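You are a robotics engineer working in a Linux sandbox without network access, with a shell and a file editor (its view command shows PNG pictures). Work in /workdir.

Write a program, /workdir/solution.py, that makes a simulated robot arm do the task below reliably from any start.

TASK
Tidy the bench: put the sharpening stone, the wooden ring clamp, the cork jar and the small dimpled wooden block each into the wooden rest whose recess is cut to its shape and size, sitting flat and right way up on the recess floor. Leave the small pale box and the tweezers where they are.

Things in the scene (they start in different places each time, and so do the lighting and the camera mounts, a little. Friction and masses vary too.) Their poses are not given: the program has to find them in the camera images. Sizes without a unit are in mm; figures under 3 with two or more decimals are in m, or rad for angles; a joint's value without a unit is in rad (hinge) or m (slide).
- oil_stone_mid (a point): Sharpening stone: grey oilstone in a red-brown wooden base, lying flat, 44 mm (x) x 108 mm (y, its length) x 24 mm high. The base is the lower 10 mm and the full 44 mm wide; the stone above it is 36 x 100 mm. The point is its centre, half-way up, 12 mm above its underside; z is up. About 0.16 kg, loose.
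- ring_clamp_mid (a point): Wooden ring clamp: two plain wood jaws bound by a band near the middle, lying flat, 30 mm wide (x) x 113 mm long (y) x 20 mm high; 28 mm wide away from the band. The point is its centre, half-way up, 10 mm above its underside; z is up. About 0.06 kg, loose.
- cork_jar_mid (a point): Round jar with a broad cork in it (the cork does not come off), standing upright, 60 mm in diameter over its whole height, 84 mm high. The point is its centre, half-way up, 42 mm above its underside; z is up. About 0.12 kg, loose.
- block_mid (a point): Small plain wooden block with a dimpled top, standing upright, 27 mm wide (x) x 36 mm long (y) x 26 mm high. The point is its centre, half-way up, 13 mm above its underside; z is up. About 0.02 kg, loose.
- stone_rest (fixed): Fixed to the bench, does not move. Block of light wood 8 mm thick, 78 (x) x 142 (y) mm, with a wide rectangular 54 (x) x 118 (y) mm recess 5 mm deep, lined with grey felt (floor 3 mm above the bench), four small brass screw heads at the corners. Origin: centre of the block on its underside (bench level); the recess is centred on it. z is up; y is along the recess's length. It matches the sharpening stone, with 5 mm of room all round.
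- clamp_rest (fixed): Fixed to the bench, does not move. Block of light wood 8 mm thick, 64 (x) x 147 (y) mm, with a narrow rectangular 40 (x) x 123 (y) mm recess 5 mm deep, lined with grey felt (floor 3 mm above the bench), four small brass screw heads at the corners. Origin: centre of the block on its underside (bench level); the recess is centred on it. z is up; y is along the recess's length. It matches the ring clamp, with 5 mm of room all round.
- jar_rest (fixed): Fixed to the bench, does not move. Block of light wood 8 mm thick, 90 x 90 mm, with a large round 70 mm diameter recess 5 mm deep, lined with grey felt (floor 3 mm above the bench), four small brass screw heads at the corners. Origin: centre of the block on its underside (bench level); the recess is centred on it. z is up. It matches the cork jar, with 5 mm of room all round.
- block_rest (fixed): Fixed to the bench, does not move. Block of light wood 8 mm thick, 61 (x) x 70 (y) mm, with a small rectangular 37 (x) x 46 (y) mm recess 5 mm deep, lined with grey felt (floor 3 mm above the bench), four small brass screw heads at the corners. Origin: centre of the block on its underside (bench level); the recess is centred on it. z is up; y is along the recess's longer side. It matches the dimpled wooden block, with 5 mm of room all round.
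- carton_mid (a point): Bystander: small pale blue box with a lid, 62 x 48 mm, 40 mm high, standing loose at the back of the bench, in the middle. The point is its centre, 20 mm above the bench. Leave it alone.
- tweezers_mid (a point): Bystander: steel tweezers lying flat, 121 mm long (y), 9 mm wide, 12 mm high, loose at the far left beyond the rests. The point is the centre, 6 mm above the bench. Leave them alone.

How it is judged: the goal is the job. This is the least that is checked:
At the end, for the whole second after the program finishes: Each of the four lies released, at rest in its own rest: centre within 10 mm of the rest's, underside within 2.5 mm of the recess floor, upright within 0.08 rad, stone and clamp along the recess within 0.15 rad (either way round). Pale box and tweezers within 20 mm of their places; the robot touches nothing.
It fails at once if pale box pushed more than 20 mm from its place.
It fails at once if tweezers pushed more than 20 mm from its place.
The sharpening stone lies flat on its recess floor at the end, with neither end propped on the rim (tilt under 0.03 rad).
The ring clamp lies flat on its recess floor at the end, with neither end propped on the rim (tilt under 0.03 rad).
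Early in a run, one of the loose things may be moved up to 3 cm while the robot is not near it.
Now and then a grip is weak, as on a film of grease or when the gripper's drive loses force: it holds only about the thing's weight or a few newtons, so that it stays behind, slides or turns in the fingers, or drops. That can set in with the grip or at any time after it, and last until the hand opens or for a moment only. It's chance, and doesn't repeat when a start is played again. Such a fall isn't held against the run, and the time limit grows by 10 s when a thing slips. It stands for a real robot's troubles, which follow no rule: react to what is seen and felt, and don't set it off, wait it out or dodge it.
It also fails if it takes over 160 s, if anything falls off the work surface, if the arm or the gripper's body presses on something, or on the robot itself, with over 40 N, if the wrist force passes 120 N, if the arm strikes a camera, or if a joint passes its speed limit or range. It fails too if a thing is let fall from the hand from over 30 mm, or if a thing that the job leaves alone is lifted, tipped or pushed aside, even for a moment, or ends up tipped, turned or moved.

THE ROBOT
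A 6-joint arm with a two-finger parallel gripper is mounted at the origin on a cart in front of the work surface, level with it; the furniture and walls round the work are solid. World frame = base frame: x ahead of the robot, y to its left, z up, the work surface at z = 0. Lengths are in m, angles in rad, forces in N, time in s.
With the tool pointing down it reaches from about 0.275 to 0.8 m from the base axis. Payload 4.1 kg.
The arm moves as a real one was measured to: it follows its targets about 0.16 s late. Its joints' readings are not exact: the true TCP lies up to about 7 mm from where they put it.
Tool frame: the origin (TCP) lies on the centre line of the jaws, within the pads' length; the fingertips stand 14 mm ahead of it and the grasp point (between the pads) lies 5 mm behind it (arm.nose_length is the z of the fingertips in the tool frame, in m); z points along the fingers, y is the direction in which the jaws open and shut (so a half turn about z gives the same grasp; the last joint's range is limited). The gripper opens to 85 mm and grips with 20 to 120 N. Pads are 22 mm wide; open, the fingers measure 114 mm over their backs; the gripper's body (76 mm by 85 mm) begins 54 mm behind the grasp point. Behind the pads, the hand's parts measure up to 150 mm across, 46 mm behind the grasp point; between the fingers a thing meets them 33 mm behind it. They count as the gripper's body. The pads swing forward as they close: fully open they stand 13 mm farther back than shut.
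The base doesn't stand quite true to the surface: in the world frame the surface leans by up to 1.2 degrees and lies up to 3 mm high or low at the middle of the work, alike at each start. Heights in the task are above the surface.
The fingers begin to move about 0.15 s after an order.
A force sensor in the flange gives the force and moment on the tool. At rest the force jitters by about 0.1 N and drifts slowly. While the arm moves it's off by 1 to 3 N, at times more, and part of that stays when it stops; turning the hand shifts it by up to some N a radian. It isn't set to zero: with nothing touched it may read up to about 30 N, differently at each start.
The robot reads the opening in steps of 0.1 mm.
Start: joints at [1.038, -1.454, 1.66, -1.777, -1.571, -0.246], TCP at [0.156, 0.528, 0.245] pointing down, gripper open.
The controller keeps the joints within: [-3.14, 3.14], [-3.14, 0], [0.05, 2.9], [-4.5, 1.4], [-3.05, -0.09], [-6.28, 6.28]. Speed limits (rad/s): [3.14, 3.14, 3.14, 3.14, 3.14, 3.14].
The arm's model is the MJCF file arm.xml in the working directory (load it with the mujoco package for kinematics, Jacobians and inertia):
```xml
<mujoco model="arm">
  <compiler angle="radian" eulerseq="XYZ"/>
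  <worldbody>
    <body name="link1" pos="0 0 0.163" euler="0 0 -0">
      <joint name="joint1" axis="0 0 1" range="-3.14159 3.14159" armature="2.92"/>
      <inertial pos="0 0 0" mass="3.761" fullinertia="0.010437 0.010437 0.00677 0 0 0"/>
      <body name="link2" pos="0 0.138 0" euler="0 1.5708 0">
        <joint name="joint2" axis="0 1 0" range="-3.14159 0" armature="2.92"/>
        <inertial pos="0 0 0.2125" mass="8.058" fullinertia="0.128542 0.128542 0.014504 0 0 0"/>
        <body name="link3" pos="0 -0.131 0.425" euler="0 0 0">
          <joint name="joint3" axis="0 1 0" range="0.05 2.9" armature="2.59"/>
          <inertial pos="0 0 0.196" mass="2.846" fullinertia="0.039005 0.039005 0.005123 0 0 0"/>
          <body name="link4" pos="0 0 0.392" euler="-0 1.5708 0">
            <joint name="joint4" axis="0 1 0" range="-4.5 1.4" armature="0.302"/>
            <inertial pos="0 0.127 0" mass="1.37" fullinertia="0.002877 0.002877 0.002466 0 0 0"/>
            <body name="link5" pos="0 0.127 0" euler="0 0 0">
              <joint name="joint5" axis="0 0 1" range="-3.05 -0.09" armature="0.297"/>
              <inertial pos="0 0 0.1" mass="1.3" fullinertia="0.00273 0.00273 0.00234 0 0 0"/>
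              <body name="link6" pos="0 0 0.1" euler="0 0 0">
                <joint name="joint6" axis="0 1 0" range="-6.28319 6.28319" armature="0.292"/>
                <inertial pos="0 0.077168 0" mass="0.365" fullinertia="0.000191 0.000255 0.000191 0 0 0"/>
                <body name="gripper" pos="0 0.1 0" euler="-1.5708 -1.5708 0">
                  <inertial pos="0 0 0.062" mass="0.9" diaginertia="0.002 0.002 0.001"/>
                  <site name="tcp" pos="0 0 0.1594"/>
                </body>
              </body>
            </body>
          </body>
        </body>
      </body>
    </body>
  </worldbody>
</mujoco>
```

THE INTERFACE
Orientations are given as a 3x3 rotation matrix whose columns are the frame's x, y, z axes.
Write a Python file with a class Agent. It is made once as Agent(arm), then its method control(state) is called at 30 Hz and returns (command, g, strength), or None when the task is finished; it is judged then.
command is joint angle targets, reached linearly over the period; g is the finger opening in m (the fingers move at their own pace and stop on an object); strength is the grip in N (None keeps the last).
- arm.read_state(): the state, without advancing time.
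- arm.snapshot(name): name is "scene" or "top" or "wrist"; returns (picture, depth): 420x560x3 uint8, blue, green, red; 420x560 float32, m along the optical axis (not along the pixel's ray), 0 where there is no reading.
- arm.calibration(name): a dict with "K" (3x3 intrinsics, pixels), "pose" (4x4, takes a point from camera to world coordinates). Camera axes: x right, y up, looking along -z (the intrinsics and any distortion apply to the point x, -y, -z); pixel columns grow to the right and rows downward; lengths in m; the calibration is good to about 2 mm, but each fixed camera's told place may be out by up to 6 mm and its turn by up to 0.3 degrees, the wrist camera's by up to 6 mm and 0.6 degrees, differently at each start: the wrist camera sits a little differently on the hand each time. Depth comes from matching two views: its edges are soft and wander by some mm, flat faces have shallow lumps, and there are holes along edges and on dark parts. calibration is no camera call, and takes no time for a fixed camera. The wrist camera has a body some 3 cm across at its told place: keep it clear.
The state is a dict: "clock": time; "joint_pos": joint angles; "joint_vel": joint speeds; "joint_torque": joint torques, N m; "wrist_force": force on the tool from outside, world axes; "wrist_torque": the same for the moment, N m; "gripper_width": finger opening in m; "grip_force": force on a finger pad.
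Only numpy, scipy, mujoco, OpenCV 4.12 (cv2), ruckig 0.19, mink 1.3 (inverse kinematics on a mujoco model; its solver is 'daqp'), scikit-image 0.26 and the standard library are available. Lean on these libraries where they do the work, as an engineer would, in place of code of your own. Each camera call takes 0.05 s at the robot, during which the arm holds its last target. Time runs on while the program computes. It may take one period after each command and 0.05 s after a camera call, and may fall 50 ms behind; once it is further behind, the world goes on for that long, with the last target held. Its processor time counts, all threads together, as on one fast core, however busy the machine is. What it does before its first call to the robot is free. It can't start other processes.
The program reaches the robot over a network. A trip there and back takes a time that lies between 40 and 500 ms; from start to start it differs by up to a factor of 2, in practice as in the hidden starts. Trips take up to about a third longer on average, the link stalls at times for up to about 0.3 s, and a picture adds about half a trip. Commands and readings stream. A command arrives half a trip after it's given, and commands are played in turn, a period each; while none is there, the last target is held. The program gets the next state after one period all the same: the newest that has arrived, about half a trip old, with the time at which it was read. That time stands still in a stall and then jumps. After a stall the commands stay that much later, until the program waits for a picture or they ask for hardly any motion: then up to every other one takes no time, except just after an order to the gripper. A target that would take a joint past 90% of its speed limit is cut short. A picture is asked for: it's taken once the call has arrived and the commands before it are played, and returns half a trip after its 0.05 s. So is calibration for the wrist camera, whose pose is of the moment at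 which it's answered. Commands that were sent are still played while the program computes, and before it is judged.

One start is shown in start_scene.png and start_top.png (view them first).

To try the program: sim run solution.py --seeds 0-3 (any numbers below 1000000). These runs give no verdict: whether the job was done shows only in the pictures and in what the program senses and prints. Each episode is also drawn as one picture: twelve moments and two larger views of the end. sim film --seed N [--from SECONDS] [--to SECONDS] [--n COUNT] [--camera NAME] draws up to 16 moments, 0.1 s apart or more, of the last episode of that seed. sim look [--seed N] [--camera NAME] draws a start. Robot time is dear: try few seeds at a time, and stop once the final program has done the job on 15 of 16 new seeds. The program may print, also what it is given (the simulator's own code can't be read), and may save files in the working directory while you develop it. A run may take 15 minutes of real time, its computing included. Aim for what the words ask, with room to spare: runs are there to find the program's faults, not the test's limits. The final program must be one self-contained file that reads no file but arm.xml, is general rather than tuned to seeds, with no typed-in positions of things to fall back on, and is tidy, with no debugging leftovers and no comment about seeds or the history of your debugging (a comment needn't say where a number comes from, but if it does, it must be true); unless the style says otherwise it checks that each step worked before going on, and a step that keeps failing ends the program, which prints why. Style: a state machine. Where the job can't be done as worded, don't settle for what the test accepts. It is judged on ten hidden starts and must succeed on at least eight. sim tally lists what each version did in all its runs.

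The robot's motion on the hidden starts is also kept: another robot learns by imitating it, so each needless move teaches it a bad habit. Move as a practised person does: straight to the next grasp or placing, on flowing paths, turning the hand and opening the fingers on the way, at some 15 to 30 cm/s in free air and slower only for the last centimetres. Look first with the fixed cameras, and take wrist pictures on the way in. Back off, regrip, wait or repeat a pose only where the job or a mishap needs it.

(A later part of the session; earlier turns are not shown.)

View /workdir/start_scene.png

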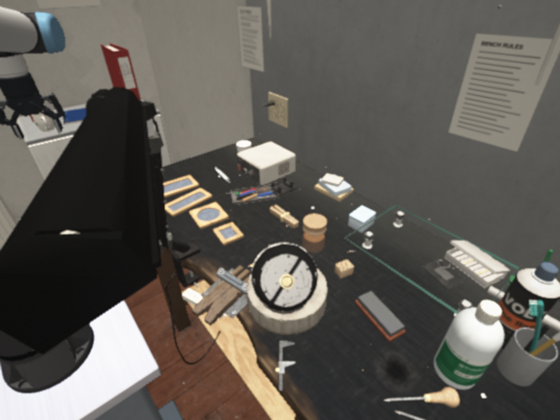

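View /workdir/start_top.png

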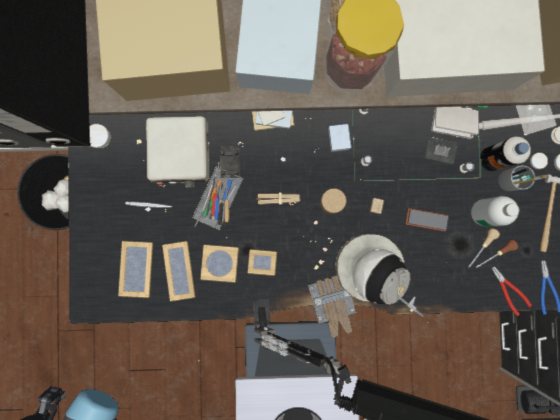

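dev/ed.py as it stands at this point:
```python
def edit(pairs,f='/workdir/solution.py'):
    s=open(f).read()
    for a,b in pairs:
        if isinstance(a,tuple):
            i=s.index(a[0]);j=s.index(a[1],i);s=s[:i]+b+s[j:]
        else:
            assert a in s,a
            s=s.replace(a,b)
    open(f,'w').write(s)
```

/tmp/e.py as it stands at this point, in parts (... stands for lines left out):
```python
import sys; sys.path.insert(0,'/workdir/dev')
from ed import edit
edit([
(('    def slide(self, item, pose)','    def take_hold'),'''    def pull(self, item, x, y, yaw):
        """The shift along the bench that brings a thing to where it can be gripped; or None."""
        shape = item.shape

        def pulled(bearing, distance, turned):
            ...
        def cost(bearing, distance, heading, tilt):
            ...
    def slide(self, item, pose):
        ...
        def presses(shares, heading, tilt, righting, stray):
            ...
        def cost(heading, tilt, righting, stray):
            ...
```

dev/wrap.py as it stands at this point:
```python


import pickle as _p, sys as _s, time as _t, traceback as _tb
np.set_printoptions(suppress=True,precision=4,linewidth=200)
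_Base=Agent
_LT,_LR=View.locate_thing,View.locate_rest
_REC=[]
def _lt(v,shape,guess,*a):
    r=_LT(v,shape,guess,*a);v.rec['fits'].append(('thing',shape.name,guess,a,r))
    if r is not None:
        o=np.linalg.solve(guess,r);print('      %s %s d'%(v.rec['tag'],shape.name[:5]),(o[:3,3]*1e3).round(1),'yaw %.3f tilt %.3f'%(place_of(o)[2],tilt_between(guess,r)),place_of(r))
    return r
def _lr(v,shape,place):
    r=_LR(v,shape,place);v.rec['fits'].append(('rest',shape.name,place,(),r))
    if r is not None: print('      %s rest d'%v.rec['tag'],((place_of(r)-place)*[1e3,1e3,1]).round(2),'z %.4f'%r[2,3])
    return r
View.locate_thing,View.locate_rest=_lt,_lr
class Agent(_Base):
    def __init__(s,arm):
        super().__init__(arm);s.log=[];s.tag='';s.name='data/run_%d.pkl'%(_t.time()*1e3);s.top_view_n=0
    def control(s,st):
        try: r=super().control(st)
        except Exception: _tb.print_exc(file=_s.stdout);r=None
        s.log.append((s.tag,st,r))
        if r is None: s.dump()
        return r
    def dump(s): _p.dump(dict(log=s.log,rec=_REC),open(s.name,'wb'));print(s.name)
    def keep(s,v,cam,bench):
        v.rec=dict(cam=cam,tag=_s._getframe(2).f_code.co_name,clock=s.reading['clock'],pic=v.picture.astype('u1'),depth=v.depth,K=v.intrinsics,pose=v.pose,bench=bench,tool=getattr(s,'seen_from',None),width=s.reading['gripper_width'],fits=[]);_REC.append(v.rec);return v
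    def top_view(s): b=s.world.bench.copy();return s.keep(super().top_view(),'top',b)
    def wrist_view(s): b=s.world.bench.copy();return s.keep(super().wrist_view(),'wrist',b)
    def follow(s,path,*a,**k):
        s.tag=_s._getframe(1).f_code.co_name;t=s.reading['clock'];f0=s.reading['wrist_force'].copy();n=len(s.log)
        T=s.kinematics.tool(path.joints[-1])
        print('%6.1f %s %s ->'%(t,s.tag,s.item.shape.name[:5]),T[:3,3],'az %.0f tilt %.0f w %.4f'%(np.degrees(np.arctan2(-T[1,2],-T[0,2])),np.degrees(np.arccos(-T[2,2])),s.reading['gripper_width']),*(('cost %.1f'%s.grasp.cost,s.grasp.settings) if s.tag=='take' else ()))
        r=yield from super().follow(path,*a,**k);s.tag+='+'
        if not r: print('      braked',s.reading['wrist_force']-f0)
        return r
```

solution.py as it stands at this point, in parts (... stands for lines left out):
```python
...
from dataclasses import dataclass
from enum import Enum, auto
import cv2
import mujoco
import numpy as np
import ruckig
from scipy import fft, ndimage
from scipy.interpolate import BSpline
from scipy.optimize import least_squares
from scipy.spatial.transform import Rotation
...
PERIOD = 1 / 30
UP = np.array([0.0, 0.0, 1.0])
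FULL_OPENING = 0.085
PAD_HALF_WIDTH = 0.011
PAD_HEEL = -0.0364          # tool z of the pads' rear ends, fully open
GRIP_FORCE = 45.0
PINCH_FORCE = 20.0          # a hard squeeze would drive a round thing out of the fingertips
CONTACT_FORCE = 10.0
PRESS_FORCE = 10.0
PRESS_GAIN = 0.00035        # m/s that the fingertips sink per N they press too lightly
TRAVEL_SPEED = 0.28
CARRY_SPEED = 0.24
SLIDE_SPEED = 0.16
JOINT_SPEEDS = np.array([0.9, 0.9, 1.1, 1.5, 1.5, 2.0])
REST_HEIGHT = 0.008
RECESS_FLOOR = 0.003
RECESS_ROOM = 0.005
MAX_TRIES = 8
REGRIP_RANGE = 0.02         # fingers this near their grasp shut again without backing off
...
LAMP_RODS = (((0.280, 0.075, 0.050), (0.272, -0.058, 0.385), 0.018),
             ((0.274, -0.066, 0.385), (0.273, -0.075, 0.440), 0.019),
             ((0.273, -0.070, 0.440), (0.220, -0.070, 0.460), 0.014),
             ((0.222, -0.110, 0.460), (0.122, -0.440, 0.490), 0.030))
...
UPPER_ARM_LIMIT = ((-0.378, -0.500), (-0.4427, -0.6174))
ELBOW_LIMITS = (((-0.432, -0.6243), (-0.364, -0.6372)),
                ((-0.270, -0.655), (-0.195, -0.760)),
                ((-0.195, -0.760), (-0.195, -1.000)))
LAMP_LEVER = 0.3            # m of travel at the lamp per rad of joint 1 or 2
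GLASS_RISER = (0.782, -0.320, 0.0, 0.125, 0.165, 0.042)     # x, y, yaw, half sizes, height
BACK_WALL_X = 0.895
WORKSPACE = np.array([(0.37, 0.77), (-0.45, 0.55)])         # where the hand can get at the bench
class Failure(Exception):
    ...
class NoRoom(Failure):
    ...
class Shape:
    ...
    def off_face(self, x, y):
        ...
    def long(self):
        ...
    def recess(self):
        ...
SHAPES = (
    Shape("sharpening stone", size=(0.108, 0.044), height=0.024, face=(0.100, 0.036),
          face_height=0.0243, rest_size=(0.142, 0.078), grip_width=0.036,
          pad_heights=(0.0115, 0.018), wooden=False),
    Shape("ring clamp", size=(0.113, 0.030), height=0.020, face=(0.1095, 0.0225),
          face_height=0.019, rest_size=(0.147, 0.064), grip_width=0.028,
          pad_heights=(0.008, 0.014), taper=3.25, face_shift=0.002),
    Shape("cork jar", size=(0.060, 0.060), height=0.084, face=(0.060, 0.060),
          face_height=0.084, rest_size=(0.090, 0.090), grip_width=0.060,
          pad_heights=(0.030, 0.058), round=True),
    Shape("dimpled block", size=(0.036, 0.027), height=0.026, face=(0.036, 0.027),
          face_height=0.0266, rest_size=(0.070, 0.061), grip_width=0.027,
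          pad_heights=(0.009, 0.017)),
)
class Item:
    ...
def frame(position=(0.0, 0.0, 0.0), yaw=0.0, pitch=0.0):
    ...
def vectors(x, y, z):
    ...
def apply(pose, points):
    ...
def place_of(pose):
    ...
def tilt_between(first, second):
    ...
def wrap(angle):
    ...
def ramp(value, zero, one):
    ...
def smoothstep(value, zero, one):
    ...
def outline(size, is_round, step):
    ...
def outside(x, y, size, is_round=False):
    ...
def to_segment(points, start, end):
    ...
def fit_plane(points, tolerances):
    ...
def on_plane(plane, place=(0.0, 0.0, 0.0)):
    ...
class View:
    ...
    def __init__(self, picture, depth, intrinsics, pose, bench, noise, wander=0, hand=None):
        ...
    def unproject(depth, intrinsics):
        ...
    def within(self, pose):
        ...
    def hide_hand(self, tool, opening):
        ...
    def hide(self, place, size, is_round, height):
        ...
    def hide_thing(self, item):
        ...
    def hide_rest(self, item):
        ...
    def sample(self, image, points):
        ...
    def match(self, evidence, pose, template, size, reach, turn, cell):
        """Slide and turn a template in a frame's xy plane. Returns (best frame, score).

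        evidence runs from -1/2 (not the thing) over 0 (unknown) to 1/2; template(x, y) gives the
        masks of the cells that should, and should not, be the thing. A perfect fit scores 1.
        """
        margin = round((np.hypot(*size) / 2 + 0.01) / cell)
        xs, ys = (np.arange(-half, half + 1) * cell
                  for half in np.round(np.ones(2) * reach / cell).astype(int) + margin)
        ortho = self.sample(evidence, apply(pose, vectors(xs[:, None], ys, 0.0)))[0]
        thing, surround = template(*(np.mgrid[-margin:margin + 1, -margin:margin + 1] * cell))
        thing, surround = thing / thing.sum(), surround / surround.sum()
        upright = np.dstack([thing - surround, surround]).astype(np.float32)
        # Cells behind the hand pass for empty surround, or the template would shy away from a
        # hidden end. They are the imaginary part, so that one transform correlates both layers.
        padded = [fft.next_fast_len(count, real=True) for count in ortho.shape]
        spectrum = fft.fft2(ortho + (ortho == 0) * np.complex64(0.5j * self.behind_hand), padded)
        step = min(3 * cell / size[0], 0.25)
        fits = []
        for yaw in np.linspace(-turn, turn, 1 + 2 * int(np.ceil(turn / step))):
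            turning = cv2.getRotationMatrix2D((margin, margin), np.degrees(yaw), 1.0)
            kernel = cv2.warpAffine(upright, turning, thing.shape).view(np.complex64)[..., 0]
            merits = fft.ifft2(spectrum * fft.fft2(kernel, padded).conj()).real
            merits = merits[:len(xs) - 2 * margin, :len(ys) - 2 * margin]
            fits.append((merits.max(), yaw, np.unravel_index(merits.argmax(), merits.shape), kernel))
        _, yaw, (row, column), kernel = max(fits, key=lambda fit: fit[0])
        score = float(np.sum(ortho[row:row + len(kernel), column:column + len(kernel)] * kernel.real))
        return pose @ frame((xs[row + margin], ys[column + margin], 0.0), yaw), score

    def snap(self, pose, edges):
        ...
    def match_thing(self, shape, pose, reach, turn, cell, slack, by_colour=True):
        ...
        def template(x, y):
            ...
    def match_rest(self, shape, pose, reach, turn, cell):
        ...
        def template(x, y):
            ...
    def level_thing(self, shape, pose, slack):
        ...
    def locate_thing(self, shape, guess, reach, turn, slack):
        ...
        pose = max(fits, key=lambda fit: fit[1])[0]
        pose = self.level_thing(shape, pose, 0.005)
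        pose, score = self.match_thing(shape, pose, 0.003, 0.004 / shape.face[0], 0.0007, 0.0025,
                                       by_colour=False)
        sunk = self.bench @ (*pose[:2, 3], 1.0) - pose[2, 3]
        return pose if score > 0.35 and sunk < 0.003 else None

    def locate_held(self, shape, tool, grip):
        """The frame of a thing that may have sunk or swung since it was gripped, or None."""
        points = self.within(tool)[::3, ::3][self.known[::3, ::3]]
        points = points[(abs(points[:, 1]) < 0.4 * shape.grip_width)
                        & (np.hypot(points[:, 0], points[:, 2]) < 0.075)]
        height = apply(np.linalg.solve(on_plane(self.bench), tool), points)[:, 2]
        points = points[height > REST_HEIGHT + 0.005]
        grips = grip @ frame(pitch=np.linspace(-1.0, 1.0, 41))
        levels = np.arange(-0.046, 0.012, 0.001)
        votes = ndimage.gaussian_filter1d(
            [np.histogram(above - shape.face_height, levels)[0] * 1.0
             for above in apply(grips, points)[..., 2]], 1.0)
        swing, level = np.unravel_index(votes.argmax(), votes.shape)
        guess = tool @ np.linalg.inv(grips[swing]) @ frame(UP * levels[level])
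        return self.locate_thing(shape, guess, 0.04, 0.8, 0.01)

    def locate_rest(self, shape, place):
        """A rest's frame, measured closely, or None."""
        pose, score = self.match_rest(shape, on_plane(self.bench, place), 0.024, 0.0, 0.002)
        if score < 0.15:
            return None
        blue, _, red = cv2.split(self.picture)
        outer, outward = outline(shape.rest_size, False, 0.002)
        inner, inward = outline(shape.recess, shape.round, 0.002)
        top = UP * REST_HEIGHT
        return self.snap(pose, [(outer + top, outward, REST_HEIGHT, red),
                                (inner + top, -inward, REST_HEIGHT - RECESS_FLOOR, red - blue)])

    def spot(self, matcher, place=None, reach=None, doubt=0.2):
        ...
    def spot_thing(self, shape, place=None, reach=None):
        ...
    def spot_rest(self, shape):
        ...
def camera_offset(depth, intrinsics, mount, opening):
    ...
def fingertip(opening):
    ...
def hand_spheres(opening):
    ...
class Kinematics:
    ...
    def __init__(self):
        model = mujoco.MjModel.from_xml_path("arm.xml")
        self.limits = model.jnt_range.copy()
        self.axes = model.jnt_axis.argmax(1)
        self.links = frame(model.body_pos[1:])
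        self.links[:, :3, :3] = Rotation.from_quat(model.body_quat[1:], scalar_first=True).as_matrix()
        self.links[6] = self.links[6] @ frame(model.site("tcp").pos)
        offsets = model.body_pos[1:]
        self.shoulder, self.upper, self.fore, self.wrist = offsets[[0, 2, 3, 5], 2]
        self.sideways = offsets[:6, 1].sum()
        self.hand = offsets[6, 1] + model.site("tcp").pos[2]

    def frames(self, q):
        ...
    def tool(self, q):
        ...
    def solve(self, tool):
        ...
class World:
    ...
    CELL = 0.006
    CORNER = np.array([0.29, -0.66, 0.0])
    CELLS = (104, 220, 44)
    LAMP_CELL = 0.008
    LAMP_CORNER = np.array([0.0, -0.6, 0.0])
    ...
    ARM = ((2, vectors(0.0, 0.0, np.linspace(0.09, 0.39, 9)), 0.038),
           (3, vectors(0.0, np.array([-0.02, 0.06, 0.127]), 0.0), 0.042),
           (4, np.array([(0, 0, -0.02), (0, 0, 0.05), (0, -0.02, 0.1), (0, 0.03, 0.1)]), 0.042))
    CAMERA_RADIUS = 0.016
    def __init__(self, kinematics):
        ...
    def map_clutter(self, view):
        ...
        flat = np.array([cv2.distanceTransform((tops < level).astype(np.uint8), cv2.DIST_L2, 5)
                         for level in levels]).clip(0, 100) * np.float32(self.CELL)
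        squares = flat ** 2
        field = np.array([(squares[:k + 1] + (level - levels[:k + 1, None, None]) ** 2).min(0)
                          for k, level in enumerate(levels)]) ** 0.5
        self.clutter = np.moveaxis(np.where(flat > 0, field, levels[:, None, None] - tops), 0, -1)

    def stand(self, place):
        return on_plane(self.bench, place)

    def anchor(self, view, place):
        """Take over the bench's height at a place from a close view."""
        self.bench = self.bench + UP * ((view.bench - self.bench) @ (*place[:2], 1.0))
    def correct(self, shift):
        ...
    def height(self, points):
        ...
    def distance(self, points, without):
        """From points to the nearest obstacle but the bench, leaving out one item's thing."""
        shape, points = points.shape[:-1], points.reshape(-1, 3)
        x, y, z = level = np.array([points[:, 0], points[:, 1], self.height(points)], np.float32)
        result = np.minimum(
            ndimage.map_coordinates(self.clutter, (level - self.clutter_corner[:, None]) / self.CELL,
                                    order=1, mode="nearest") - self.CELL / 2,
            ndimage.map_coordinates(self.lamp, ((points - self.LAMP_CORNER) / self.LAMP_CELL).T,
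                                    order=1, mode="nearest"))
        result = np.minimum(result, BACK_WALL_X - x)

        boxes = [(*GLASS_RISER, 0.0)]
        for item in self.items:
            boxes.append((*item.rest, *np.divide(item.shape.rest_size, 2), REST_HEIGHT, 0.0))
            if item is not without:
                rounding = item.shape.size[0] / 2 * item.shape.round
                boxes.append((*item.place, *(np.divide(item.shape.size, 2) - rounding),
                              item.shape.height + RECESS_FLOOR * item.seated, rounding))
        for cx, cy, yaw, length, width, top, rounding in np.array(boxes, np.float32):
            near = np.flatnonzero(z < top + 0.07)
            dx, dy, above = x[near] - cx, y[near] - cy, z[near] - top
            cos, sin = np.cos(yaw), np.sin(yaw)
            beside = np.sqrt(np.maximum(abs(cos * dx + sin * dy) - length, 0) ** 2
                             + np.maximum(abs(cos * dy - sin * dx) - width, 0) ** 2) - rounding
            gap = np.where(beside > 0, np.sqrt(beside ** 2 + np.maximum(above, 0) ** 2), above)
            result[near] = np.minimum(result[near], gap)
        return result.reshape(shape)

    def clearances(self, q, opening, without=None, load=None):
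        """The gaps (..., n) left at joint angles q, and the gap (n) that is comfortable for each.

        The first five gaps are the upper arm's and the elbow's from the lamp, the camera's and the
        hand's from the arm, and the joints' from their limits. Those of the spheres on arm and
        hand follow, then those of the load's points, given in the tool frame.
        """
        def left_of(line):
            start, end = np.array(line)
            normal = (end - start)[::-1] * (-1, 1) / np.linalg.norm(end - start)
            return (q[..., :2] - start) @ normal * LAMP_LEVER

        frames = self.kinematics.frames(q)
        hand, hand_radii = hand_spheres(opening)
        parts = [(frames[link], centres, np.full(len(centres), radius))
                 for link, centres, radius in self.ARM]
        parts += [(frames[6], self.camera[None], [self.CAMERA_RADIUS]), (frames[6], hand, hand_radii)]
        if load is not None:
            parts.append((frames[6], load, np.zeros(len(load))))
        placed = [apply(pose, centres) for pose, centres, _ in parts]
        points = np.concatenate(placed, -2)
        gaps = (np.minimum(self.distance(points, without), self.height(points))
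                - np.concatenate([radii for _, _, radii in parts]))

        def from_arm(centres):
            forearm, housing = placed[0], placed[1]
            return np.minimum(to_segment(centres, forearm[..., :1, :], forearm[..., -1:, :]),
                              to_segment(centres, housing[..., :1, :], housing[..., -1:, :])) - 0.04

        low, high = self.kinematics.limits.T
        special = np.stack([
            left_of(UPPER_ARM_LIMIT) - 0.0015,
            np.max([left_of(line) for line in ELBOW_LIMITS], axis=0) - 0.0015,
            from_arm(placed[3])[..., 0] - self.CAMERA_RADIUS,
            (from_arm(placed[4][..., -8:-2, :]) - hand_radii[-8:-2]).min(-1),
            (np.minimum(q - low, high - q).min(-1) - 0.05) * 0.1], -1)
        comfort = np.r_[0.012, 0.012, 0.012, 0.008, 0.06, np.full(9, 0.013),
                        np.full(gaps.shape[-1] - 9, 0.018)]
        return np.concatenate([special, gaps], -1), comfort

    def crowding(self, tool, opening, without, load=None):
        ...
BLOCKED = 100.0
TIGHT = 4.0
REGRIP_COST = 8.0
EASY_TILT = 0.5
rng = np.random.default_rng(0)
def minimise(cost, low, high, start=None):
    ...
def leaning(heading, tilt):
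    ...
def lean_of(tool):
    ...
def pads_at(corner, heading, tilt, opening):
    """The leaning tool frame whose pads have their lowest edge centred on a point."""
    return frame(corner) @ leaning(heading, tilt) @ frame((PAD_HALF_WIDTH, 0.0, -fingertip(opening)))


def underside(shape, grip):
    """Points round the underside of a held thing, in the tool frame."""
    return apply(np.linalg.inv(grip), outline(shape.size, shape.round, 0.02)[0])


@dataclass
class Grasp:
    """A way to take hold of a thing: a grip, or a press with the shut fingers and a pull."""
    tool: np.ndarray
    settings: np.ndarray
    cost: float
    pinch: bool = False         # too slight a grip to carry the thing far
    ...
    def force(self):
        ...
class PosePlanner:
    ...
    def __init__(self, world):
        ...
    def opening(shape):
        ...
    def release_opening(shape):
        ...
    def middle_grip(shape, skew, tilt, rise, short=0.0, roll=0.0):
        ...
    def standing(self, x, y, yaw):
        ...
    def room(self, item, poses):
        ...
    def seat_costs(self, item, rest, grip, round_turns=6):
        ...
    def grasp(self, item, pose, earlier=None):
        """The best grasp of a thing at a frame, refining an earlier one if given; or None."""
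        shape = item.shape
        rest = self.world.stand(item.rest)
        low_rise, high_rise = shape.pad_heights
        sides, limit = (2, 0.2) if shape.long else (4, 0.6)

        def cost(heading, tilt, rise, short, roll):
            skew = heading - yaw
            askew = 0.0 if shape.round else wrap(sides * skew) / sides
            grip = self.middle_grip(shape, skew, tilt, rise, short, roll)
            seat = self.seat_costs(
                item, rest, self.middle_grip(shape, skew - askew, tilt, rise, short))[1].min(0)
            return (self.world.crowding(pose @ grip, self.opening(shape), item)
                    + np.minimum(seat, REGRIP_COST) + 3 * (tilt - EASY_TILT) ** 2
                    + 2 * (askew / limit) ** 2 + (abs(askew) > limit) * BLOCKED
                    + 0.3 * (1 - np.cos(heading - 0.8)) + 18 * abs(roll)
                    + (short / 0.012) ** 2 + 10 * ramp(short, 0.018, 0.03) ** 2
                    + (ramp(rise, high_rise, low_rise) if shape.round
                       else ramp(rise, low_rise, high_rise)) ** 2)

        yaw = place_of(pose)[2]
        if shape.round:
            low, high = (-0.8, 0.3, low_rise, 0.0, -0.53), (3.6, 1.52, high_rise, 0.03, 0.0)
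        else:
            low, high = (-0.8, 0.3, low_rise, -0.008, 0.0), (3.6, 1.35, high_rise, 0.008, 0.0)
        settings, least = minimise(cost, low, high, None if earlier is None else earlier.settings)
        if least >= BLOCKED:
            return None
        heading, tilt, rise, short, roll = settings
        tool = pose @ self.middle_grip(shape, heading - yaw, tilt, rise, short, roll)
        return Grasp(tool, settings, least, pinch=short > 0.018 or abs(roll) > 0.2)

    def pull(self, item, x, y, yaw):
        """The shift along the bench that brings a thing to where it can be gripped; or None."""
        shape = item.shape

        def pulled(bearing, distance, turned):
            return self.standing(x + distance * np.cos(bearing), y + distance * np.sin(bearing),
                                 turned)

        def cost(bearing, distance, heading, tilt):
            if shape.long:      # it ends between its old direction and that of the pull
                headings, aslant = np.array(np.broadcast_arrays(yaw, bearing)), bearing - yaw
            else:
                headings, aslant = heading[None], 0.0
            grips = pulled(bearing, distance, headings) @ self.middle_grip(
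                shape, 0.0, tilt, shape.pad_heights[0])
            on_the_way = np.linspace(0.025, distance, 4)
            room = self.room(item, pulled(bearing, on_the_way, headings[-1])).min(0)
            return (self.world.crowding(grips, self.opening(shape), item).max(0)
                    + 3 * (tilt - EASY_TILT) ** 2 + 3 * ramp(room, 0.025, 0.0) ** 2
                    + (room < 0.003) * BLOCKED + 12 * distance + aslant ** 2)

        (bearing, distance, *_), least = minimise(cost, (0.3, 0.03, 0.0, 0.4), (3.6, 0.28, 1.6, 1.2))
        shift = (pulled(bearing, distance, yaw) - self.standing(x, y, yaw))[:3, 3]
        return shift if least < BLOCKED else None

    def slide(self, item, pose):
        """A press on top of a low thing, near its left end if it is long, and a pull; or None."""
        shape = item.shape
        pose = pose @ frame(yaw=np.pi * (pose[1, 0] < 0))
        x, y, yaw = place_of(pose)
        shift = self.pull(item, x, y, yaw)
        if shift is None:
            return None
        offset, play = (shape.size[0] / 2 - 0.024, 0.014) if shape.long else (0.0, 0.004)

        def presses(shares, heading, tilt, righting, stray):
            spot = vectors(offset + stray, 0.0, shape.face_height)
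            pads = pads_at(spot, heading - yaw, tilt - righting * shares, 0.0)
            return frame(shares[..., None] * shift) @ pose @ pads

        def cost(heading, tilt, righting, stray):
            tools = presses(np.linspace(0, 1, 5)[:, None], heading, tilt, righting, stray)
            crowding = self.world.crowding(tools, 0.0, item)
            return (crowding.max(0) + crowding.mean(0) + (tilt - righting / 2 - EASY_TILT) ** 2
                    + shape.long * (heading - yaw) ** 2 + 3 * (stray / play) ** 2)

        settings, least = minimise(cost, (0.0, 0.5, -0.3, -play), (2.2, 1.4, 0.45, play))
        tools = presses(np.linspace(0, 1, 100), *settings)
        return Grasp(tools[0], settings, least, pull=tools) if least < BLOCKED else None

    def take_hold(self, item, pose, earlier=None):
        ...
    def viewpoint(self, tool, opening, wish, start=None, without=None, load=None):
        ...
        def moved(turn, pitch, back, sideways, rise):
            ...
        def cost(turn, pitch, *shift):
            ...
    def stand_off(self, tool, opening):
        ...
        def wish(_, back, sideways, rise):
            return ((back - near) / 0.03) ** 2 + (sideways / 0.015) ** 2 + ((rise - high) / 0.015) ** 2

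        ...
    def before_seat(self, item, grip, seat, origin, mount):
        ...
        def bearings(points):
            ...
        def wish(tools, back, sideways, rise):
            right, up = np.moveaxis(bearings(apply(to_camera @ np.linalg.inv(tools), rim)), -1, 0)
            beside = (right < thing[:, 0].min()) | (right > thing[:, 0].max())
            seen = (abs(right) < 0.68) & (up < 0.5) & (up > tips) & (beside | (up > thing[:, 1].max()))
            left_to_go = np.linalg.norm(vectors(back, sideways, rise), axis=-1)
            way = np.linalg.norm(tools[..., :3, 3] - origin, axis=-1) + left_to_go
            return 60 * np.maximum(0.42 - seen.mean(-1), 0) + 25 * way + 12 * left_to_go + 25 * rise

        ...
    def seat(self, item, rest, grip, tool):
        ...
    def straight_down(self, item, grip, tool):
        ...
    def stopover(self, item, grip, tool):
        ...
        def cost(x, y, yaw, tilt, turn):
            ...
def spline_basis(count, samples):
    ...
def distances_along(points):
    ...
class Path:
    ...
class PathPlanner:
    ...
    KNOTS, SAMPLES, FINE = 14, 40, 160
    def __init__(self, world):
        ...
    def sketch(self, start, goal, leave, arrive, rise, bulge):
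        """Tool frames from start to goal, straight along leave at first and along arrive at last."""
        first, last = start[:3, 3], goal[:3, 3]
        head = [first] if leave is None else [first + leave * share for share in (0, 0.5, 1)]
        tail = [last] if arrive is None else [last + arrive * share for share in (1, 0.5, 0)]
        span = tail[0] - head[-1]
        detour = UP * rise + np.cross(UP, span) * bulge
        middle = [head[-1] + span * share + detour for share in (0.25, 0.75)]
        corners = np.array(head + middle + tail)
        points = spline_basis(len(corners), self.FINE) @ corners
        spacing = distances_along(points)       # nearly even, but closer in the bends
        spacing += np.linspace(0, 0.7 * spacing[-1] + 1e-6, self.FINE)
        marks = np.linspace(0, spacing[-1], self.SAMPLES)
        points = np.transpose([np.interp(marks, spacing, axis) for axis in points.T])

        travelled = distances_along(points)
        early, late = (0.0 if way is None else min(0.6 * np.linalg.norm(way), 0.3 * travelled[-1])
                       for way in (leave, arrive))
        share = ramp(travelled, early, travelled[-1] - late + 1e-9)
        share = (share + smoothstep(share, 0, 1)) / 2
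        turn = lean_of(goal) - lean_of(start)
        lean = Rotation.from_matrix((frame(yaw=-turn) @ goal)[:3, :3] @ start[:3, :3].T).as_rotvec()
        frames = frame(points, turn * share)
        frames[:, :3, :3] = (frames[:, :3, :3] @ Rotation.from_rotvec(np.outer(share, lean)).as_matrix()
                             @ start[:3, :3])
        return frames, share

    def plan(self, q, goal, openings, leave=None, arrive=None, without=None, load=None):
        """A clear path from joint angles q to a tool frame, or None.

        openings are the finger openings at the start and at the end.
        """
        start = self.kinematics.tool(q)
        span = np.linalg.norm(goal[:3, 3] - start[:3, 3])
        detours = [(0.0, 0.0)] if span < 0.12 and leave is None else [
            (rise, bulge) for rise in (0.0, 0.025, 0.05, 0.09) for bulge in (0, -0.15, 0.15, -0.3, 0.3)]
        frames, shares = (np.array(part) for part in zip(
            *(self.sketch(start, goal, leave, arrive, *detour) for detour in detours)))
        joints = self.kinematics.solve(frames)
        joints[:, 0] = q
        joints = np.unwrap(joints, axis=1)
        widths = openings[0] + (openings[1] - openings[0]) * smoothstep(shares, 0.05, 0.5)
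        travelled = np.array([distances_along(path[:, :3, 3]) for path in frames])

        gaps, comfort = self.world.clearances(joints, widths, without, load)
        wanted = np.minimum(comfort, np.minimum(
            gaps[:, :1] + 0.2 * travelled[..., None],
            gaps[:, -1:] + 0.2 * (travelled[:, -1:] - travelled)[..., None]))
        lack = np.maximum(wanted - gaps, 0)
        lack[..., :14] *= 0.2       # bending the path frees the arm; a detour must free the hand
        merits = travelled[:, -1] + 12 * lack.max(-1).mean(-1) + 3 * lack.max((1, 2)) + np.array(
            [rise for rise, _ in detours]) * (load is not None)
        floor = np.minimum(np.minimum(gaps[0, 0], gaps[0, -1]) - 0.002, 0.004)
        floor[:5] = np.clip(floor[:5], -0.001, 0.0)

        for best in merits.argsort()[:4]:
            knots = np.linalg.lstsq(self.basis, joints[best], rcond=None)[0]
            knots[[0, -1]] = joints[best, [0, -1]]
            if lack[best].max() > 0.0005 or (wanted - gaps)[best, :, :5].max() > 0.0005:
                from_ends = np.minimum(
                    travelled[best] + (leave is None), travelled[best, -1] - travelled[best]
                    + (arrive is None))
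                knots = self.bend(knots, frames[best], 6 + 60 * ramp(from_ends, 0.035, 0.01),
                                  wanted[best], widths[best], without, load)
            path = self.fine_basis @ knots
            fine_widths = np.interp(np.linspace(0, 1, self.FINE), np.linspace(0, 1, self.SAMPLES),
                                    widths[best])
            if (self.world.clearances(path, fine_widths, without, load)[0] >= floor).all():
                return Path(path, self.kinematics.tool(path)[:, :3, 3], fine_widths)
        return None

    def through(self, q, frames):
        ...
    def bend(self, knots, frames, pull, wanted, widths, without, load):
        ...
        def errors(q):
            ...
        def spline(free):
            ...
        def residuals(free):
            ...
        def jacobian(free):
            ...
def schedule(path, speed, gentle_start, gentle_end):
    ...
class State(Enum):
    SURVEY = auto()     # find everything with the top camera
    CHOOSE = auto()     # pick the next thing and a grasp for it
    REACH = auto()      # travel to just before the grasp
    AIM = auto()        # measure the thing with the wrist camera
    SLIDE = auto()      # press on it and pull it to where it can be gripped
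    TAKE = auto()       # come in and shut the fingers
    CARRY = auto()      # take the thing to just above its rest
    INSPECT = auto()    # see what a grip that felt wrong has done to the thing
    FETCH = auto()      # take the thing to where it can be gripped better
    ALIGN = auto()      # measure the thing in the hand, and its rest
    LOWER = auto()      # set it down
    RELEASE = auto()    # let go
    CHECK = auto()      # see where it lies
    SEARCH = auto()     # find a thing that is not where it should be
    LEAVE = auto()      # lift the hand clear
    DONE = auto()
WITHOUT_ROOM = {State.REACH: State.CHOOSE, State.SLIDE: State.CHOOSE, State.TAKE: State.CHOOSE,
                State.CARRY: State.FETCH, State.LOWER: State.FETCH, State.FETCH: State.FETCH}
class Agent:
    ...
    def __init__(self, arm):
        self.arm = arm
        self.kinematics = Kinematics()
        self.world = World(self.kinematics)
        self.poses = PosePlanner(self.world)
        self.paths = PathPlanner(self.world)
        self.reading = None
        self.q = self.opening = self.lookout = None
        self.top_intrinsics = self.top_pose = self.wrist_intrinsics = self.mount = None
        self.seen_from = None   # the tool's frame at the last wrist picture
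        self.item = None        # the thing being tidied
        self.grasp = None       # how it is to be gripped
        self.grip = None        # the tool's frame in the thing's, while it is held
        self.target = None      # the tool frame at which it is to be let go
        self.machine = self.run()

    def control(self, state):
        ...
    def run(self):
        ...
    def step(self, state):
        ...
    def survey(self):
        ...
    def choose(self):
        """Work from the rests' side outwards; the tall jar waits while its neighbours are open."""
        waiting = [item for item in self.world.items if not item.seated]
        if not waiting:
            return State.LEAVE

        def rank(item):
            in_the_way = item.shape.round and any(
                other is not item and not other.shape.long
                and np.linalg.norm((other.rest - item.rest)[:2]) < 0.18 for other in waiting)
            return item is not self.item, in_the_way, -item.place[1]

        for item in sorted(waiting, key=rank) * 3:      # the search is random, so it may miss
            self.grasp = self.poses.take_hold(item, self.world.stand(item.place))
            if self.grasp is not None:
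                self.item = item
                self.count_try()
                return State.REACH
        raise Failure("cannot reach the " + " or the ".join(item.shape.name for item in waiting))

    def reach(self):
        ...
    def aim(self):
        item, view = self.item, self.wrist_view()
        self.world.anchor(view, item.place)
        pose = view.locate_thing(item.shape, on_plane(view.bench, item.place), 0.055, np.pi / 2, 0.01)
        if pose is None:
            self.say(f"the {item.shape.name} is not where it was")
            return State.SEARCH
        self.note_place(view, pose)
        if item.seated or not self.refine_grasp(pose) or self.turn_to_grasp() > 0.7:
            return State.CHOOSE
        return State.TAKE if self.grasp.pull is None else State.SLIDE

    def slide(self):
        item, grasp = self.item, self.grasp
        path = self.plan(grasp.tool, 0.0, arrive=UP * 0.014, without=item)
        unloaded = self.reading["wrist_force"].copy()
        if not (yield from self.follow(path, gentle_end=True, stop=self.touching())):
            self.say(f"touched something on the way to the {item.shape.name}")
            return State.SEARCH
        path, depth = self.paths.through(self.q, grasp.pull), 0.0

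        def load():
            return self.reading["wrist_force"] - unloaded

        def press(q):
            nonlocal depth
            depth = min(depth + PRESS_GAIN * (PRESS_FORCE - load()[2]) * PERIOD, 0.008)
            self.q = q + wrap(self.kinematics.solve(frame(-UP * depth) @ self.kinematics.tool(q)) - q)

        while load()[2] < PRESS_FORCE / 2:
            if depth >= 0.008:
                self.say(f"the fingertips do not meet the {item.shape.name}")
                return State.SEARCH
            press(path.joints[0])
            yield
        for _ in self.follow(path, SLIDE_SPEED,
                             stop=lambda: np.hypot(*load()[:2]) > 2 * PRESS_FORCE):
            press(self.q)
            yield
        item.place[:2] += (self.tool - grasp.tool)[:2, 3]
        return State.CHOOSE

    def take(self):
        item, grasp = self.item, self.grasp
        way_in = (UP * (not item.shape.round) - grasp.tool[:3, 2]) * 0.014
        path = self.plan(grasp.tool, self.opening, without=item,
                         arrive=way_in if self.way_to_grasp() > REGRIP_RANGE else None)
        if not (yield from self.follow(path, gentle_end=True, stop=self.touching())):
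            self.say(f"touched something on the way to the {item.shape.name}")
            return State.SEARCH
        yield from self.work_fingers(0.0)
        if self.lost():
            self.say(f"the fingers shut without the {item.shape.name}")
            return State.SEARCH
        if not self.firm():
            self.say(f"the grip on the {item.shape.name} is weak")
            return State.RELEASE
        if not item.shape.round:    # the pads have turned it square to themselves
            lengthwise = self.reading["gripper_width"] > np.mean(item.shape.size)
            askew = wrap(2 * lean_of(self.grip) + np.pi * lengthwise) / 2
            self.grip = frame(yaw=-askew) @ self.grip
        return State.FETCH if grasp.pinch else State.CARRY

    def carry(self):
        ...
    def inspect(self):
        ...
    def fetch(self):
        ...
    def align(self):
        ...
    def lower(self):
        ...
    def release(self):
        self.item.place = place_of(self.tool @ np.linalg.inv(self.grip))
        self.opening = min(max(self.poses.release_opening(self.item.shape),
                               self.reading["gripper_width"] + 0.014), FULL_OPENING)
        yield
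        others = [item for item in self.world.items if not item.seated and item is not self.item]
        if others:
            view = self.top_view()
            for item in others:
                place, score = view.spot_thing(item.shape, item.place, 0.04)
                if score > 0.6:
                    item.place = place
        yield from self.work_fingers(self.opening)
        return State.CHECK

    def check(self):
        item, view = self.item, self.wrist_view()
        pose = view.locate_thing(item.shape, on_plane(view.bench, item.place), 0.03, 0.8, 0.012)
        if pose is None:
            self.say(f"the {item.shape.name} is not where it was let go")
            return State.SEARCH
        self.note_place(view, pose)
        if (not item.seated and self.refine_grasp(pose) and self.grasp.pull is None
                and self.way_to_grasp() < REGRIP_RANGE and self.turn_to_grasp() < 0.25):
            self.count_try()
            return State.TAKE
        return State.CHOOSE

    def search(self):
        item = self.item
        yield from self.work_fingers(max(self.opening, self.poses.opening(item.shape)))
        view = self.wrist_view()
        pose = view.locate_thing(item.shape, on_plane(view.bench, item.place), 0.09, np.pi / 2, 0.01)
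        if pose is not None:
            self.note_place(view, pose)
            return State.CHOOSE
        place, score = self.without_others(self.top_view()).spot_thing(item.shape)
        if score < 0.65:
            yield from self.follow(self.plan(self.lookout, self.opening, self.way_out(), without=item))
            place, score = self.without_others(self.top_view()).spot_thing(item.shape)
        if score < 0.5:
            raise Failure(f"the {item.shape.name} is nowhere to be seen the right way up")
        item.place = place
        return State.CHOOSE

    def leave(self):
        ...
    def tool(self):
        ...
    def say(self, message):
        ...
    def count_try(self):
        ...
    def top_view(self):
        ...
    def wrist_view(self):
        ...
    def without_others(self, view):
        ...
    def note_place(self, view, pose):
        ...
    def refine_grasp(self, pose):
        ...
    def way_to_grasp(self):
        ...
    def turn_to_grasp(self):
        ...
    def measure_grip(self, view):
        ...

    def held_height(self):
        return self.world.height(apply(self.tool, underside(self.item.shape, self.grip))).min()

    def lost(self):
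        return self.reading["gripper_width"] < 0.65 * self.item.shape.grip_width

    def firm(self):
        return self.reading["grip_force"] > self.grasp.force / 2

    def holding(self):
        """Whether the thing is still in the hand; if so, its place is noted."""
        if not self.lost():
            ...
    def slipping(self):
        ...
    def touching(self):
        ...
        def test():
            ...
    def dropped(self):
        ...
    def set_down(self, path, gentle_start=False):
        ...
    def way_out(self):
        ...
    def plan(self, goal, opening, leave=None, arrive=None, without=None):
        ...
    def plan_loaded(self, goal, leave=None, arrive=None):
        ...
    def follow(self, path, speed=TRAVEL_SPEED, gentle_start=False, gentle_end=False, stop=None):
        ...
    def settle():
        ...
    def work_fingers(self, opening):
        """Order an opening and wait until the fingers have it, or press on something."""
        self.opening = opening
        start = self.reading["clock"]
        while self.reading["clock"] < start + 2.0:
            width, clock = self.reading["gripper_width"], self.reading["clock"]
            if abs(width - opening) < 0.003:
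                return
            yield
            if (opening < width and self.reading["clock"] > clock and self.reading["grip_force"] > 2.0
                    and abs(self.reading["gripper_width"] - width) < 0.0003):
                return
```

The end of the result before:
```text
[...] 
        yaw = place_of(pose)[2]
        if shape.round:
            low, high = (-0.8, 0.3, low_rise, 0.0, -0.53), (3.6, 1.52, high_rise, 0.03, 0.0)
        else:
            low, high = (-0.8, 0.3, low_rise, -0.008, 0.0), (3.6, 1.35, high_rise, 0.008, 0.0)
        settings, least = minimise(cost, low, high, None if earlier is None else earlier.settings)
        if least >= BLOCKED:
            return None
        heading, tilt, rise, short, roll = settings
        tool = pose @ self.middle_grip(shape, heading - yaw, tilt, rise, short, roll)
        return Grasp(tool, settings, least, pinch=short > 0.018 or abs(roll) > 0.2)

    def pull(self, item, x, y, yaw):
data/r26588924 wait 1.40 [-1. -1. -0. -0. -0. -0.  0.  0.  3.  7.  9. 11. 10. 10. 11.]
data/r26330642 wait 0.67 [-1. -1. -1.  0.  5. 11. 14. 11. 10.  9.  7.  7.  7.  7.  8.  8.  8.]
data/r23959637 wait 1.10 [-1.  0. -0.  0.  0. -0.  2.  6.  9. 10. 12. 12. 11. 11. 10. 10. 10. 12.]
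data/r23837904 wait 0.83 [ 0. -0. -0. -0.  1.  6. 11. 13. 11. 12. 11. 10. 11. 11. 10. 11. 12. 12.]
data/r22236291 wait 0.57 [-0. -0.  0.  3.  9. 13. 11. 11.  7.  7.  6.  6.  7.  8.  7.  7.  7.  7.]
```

```bash
cd /workdir && export OMP_NUM_THREADS=1 OPENBLAS_NUM_THREADS=1; cat > /tmp/e.py <<'E'
import sys; sys.path.insert(0,'/workdir/dev')
from ed import edit
edit([
('''            fits.append((merits.max(), yaw, np.unravel_index(merits.argmax(), merits.shape), kernel))
''','''            corner = np.unravel_index(merits.argmax(), merits.shape)
            fits.append((merits[corner], yaw, corner, kernel.real))
'''),
('column:column + len(kernel)] * kernel.real))','column:column + len(kernel)] * kernel))'),
('''        self.links[:, :3, :3] = Rotation.from_quat(model.body_quat[1:], scalar_first=True).as_matrix()
''','''        turns = Rotation.from_quat(model.body_quat[1:], scalar_first=True)
        self.links[:, :3, :3] = turns.as_matrix()
'''),
('''        result = np.minimum(
            ndimage.map_coordinates(self.clutter, (level - self.clutter_corner[:, None]) / self.CELL,
                                    order=1, mode="nearest") - self.CELL / 2,
''','''        cells = (level - self.clutter_corner[:, None]) / self.CELL
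        result = np.minimum(
            ndimage.map_coordinates(self.clutter, cells, order=1, mode="nearest") - self.CELL / 2,
'''),
('[self.CAMERA_RADIUS]), (frames[6], hand','[self.CAMERA_RADIUS]),\n                  (frames[6], hand'),
('''    return frame(corner) @ leaning(heading, tilt) @ frame((PAD_HALF_WIDTH, 0.0, -fingertip(opening)))''',
'''    edge_to_tool = frame((PAD_HALF_WIDTH, 0.0, -fingertip(opening)))
    return frame(corner) @ leaning(heading, tilt) @ edge_to_tool'''),
('''        (bearing, distance, *_), least = minimise(cost, (0.3, 0.03, 0.0, 0.4), (3.6, 0.28, 1.6, 1.2))''',
'''        (bearing, distance, _, _), least = minimise(cost, (0.3, 0.03, 0.0, 0.4),
                                                    (3.6, 0.28, 1.6, 1.2))'''),
('''            return ((back - near) / 0.03) ** 2 + (sideways / 0.015) ** 2 + ((rise - high) / 0.015) ** 2''',
'''            return (((back - near) / 0.03) ** 2 + (sideways / 0.015) ** 2
                    + ((rise - high) / 0.015) ** 2)'''),
('''            beside = (right < thing[:, 0].min()) | (right > thing[:, 0].max())
            seen = (abs(right) < 0.68) & (up < 0.5) & (up > tips) & (beside | (up > thing[:, 1].max()))''',
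'''            beside = (right < thing[:, 0].min()) | (right > thing[:, 0].max())
            in_picture = (abs(right) < 0.68) & (up < 0.5) & (up > tips)
            seen = in_picture & (beside | (up > thing[:, 1].max()))'''),
('"""Tool frames from start to goal, straight along leave at first and along arrive at last."""','"""Tool frames from start to goal, along leave at first and along arrive at last."""'),
('''        frames[:, :3, :3] = (frames[:, :3, :3] @ Rotation.from_rotvec(np.outer(share, lean)).as_matrix()
                             @ start[:3, :3])''','''        leans = Rotation.from_rotvec(np.outer(share, lean)).as_matrix()
        frames[:, :3, :3] = frames[:, :3, :3] @ leans @ start[:3, :3]'''),
('''            (rise, bulge) for rise in (0.0, 0.025, 0.05, 0.09) for bulge in (0, -0.15, 0.15, -0.3, 0.3)]''',
'''            (rise, bulge) for rise in (0.0, 0.025, 0.05, 0.09)
            for bulge in (0.0, -0.15, 0.15, -0.3, 0.3)]'''),
('view.locate_thing(item.shape, on_plane(view.bench, item.place), 0.055, np.pi / 2, 0.01)','view.locate_standing(item, reach=0.055, turn=np.pi / 2)'),
('view.locate_thing(item.shape, on_plane(view.bench, item.place), 0.09, np.pi / 2, 0.01)','view.locate_standing(item, reach=0.09, turn=np.pi / 2)'),
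('view.locate_thing(item.shape, on_plane(view.bench, item.place), 0.03, 0.8, 0.012)','view.locate_standing(item, reach=0.03, turn=0.8)'),
('''    def locate_held(''','''    def locate_standing(self, item, reach, turn):
        """The frame of a thing on the bench or on a rest, near its last place; or None."""
        return self.locate_thing(item.shape, on_plane(self.bench, item.place), reach, turn, 0.012)

    def locate_held('''),
('''            self.q = q + wrap(self.kinematics.solve(frame(-UP * depth) @ self.kinematics.tool(q)) - q)''',
'''            sunk = frame(-UP * depth) @ self.kinematics.tool(q)
            self.q = q + wrap(self.kinematics.solve(sunk) - q)'''),
('''            yield from self.follow(self.plan(self.lookout, self.opening, self.way_out(), without=item))''',
'''            path = self.plan(self.lookout, self.opening, leave=self.way_out(), without=item)
            yield from self.follow(path)'''),
('''            if (opening < width and self.reading["clock"] > clock and self.reading["grip_force"] > 2.0
                    and abs(self.reading["gripper_width"] - width) < 0.0003):''',
'''            still = self.reading["clock"] > clock and width - self.reading["gripper_width"] < 0.0003
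            if opening < width and still and self.reading["grip_force"] > 2.0:'''),
('''    cost: float
    pinch''','''    cost: float
    pinch'''),
('''    settings: np.ndarray
''','''    settings: np.ndarray        # what the search found, for refining it later
'''),
('''    def firm(self):''','''    def firm(self):'''),
('''        self.q = self.opening = self.lookout = None
''','''        self.q = self.opening = None    # the command
        self.lookout = None     # a tool frame that leaves the top camera's view free
'''),
('''    def stand(self, place):''','''    def stand(self, place):'''),
('''        self.lookout = None     # a tool''','''        self.lookout = None     # a tool'''),
('''        self.top_intrinsics = self.top_pose = self.wrist_intrinsics = self.mount = None
''',''),
('''        self.reading = None
''','''        self.reading = None
        self.top_intrinsics = self.top_pose = self.wrist_intrinsics = self.mount = None
'''),
('''        """Work from the rests' side outwards; the tall jar waits while its neighbours are open."""''','''        """Work from the rests' side outwards; the tall jar waits if its rest is by the block's."""'''),
('''        self.item.place = place_of(self.tool @ np.linalg.inv(self.grip))
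        self.opening = min(max(''','''        """While the fingers open, see whether the things still to do have been moved."""
        self.item.place = place_of(self.tool @ np.linalg.inv(self.grip))
        self.opening = min(max('''),
('''        item, grasp = self.item, self.grasp
        path = self.plan(grasp.tool, 0.0,''','''        """The fingertips sink until they press hard enough, and keep that force while pulling."""
        item, grasp = self.item, self.grasp
        path = self.plan(grasp.tool, 0.0,'''),
])
edit([('    def locate_rest','    def locate_standing(s,i,**k): return on_plane(s.bench,i.place)\n    def locate_rest')],'/workdir/dev/plan.py')
E
python /tmp/e.py; awk 'length>100{print FNR": "$0}' solution.py; python -m pyflakes solution.py 2>&1 | head; grep -n '\.cost\|unused' solution.py; sed -n 1,70p solution.py; sed -n '/^class State/,/^class Agent/p' solution.py; python dev/plan.py 0 3
```

```text
"""Tidy the bench: put the stone, the clamp, the jar and the block into their rests.

A work lamp stands between the arm and the right half of the bench, so the hand cannot point
straight down there. Each grasp therefore leans as far as the lamp demands, and each path is bent
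until the whole arm is clear. A thing that cannot be gripped well where it lies is first brought
nearer: a low one is slid under the fingertips, and the jar is moved in a light pinch.

The top camera finds the things, the rests and the clutter. The wrist camera measures a thing just
before it is gripped, the thing and its rest just before it is lowered, and both again once it is
let go. Agent, at the end of the file, is the state machine.

Lengths are in m and angles in rad. A frame is a 4x4 matrix in the base frame; that of a thing or
a rest has its origin in the middle of the underside, x along the length and z up.
"""
from dataclasses import dataclass
from enum import Enum, auto

import cv2
import mujoco
import numpy as np
import ruckig
from scipy import fft, ndimage
from scipy.interpolate import BSpline
from scipy.optimize import least_squares
from scipy.spatial.transform import Rotation

cv2.setNumThreads(1)

PERIOD = 1 / 30
UP = np.array([0.0, 0.0, 1.0])

FULL_OPENING = 0.085
PAD_HALF_WIDTH = 0.011
PAD_HEEL = -0.0364          # tool z of the pads' rear ends, fully open
GRIP_FORCE = 45.0
PINCH_FORCE = 20.0          # a hard squeeze would drive a round thing out of the fingertips
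CONTACT_FORCE = 10.0
PRESS_FORCE = 10.0
PRESS_GAIN = 0.00035        # m/s that the fingertips sink per N they press too lightly
TRAVEL_SPEED = 0.28
CARRY_SPEED = 0.24
SLIDE_SPEED = 0.16
JOINT_SPEEDS = np.array([0.9, 0.9, 1.1, 1.5, 1.5, 2.0])

REST_HEIGHT = 0.008
RECESS_FLOOR = 0.003
RECESS_ROOM = 0.005
MAX_TRIES = 8
REGRIP_RANGE = 0.02         # fingers this near their grasp shut again without backing off

# The cell's fixtures. The depth pictures miss the glass and place the lamp too roughly for the
# gap the arm must use, so these were surveyed beforehand.
LAMP_RODS = (((0.280, 0.075, 0.050), (0.272, -0.058, 0.385), 0.018),
             ((0.274, -0.066, 0.385), (0.273, -0.075, 0.440), 0.019),
             ((0.273, -0.070, 0.440), (0.220, -0.070, 0.460), 0.014),
             ((0.222, -0.110, 0.460), (0.122, -0.440, 0.490), 0.030))
# Lines in the plane of joints 1 and 2, each with the free side on its left.
UPPER_ARM_LIMIT = ((-0.378, -0.500), (-0.4427, -0.6174))
ELBOW_LIMITS = (((-0.432, -0.6243), (-0.364, -0.6372)),
                ((-0.270, -0.655), (-0.195, -0.760)),
                ((-0.195, -0.760), (-0.195, -1.000)))
LAMP_LEVER = 0.3            # m of travel at the lamp per rad of joint 1 or 2
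GLASS_RISER = (0.782, -0.320, 0.0, 0.125, 0.165, 0.042)     # x, y, yaw, half sizes, height
BACK_WALL_X = 0.895
WORKSPACE = np.array([(0.37, 0.77), (-0.45, 0.55)])         # where the hand can get at the bench


class Failure(Exception):
    """The job cannot go on; the message says why."""

class State(Enum):
    SURVEY = auto()     # find everything with the top camera
    CHOOSE = auto()     # pick the next thing and a grasp for it
    REACH = auto()      # travel to just before the grasp
    AIM = auto()        # measure the thing with the wrist camera
    SLIDE = auto()      # press on it and pull it to where it can be gripped
    TAKE = auto()       # come in and shut the fingers
    CARRY = auto()      # take the thing to just above its rest
    INSPECT = auto()    # see what a grip that felt wrong has done to the thing
    FETCH = auto()      # take the thing to where it can be gripped better
    ALIGN = auto()      # measure the thing in the hand, and its rest
    LOWER = auto()      # set it down
    RELEASE = auto()    # let go
    CHECK = auto()      # see where it lies
    SEARCH = auto()     # find a thing that is not where it should be
    LEAVE = auto()      # lift the hand clear
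    DONE = auto()


# Where a state goes on if it finds no room for its move.
WITHOUT_ROOM = {State.REACH: State.CHOOSE, State.SLIDE: State.CHOOSE, State.TAKE: State.CHOOSE,
                State.CARRY: State.FETCH, State.LOWER: State.FETCH, State.FETCH: State.FETCH}


class Agent:
0 t 41.6 cpu 6.4 vmax 1.5 [1, 2, 1, 1] all four things are in their rests; 
1 t 35.1 cpu 4.1 vmax 1.8 [2, 1, 1, 1] all four things are in their rests; 
2 t 35.7 cpu 4.6 vmax 2.0 [2, 1, 1, 1] all four things are in their rests;
```

```bash
cd /workdir && export OMP_NUM_THREADS=1 OPENBLAS_NUM_THREADS=1; cat > /tmp/e.py <<'E'
import sys; sys.path.insert(0,'/workdir/dev')
from ed import edit
edit([('    cost: float\n',''),('Grasp(tool, settings, least, pinch','Grasp(tool, settings, pinch'),('Grasp(tools[0], settings, least, pull','Grasp(tools[0], settings, pull'),
('''just before it is lowered, and both again once it is
let go. Agent''','''just before it is lowered, and the thing again once
it is let go. Agent''')])
edit([("'cost %.1f'%s.grasp.cost,","")],'/workdir/dev/plan.py')
edit([("'cost %.1f'%s.grasp.cost,s.grasp.settings","s.grasp.settings,")],'/workdir/dev/wrap.py')
E
python /tmp/e.py; sim run solution.py --seeds 200-203
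```

```text
seed 200: ran (52.8 s, 2.61 s of it while the program computed)
  peaks (forces smoothed over 0.04 s; joint_speed as a share of its limit): {'wrist_N': 9.85, 'joint_speed': 0.6}
  printed:
       9.7 s  the sharpening stone is in its rest
      18.0 s  the ring clamp is in its rest
      23.9 s  the dimpled block is slipping
      27.6 s  the dimpled block is slipping
      34.8 s  the dimpled block is in its rest
      50.2 s  the cork jar is in its rest
      51.2 s  all four things are in their rests
seed 201: ran (43.47 s, 1.48 s of it while the program computed)
  peaks (forces smoothed over 0.04 s; joint_speed as a share of its limit): {'wrist_N': 15.46, 'joint_speed': 0.54}
  printed:
      10.4 s  the ring clamp is in its rest
      18.9 s  the sharpening stone is in its rest
      28.6 s  the dimpled block is in its rest
      41.0 s  the cork jar is in its rest
      41.9 s  all four things are in their rests
seed 202: ran (53.35 s, 2.59 s of it while the program computed)
  peaks (forces smoothed over 0.04 s; joint_speed as a share of its limit): {'wrist_N': 13.48, 'joint_speed': 0.56}
  printed:
       9.9 s  the ring clamp is in its rest
      15.6 s  the dimpled block is slipping
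      23.7 s  the dimpled block is in its rest
      33.7 s  the cork jar is in its rest
      50.9 s  the sharpening stone is in its rest
      51.9 s  all four things are in their rests
seed 203: ran (54.37 s, 1.97 s of it while the program computed)
  peaks (forces smoothed over 0.04 s; joint_speed as a share of its limit): {'wrist_N': 14.46, 'joint_speed': 0.47}
  printed:
       7.8 s  the sharpening stone is slipping
      15.8 s  the sharpening stone is in its rest
      26.6 s  the dimpled block is in its rest
      34.6 s  the cork jar is in its rest
      51.8 s  the ring clamp is in its rest
      52.8 s  all four things are in their rests
seed 200 drawn, picture: /workdir/pics/film_51_200.png
seed 201 drawn, picture: /workdir/pics/film_51_201.png
seed 202 drawn, picture: /workdir/pics/film_51_202.png
seed 203 drawn, picture: /workdir/pics/film_51_203.png
4 run
```

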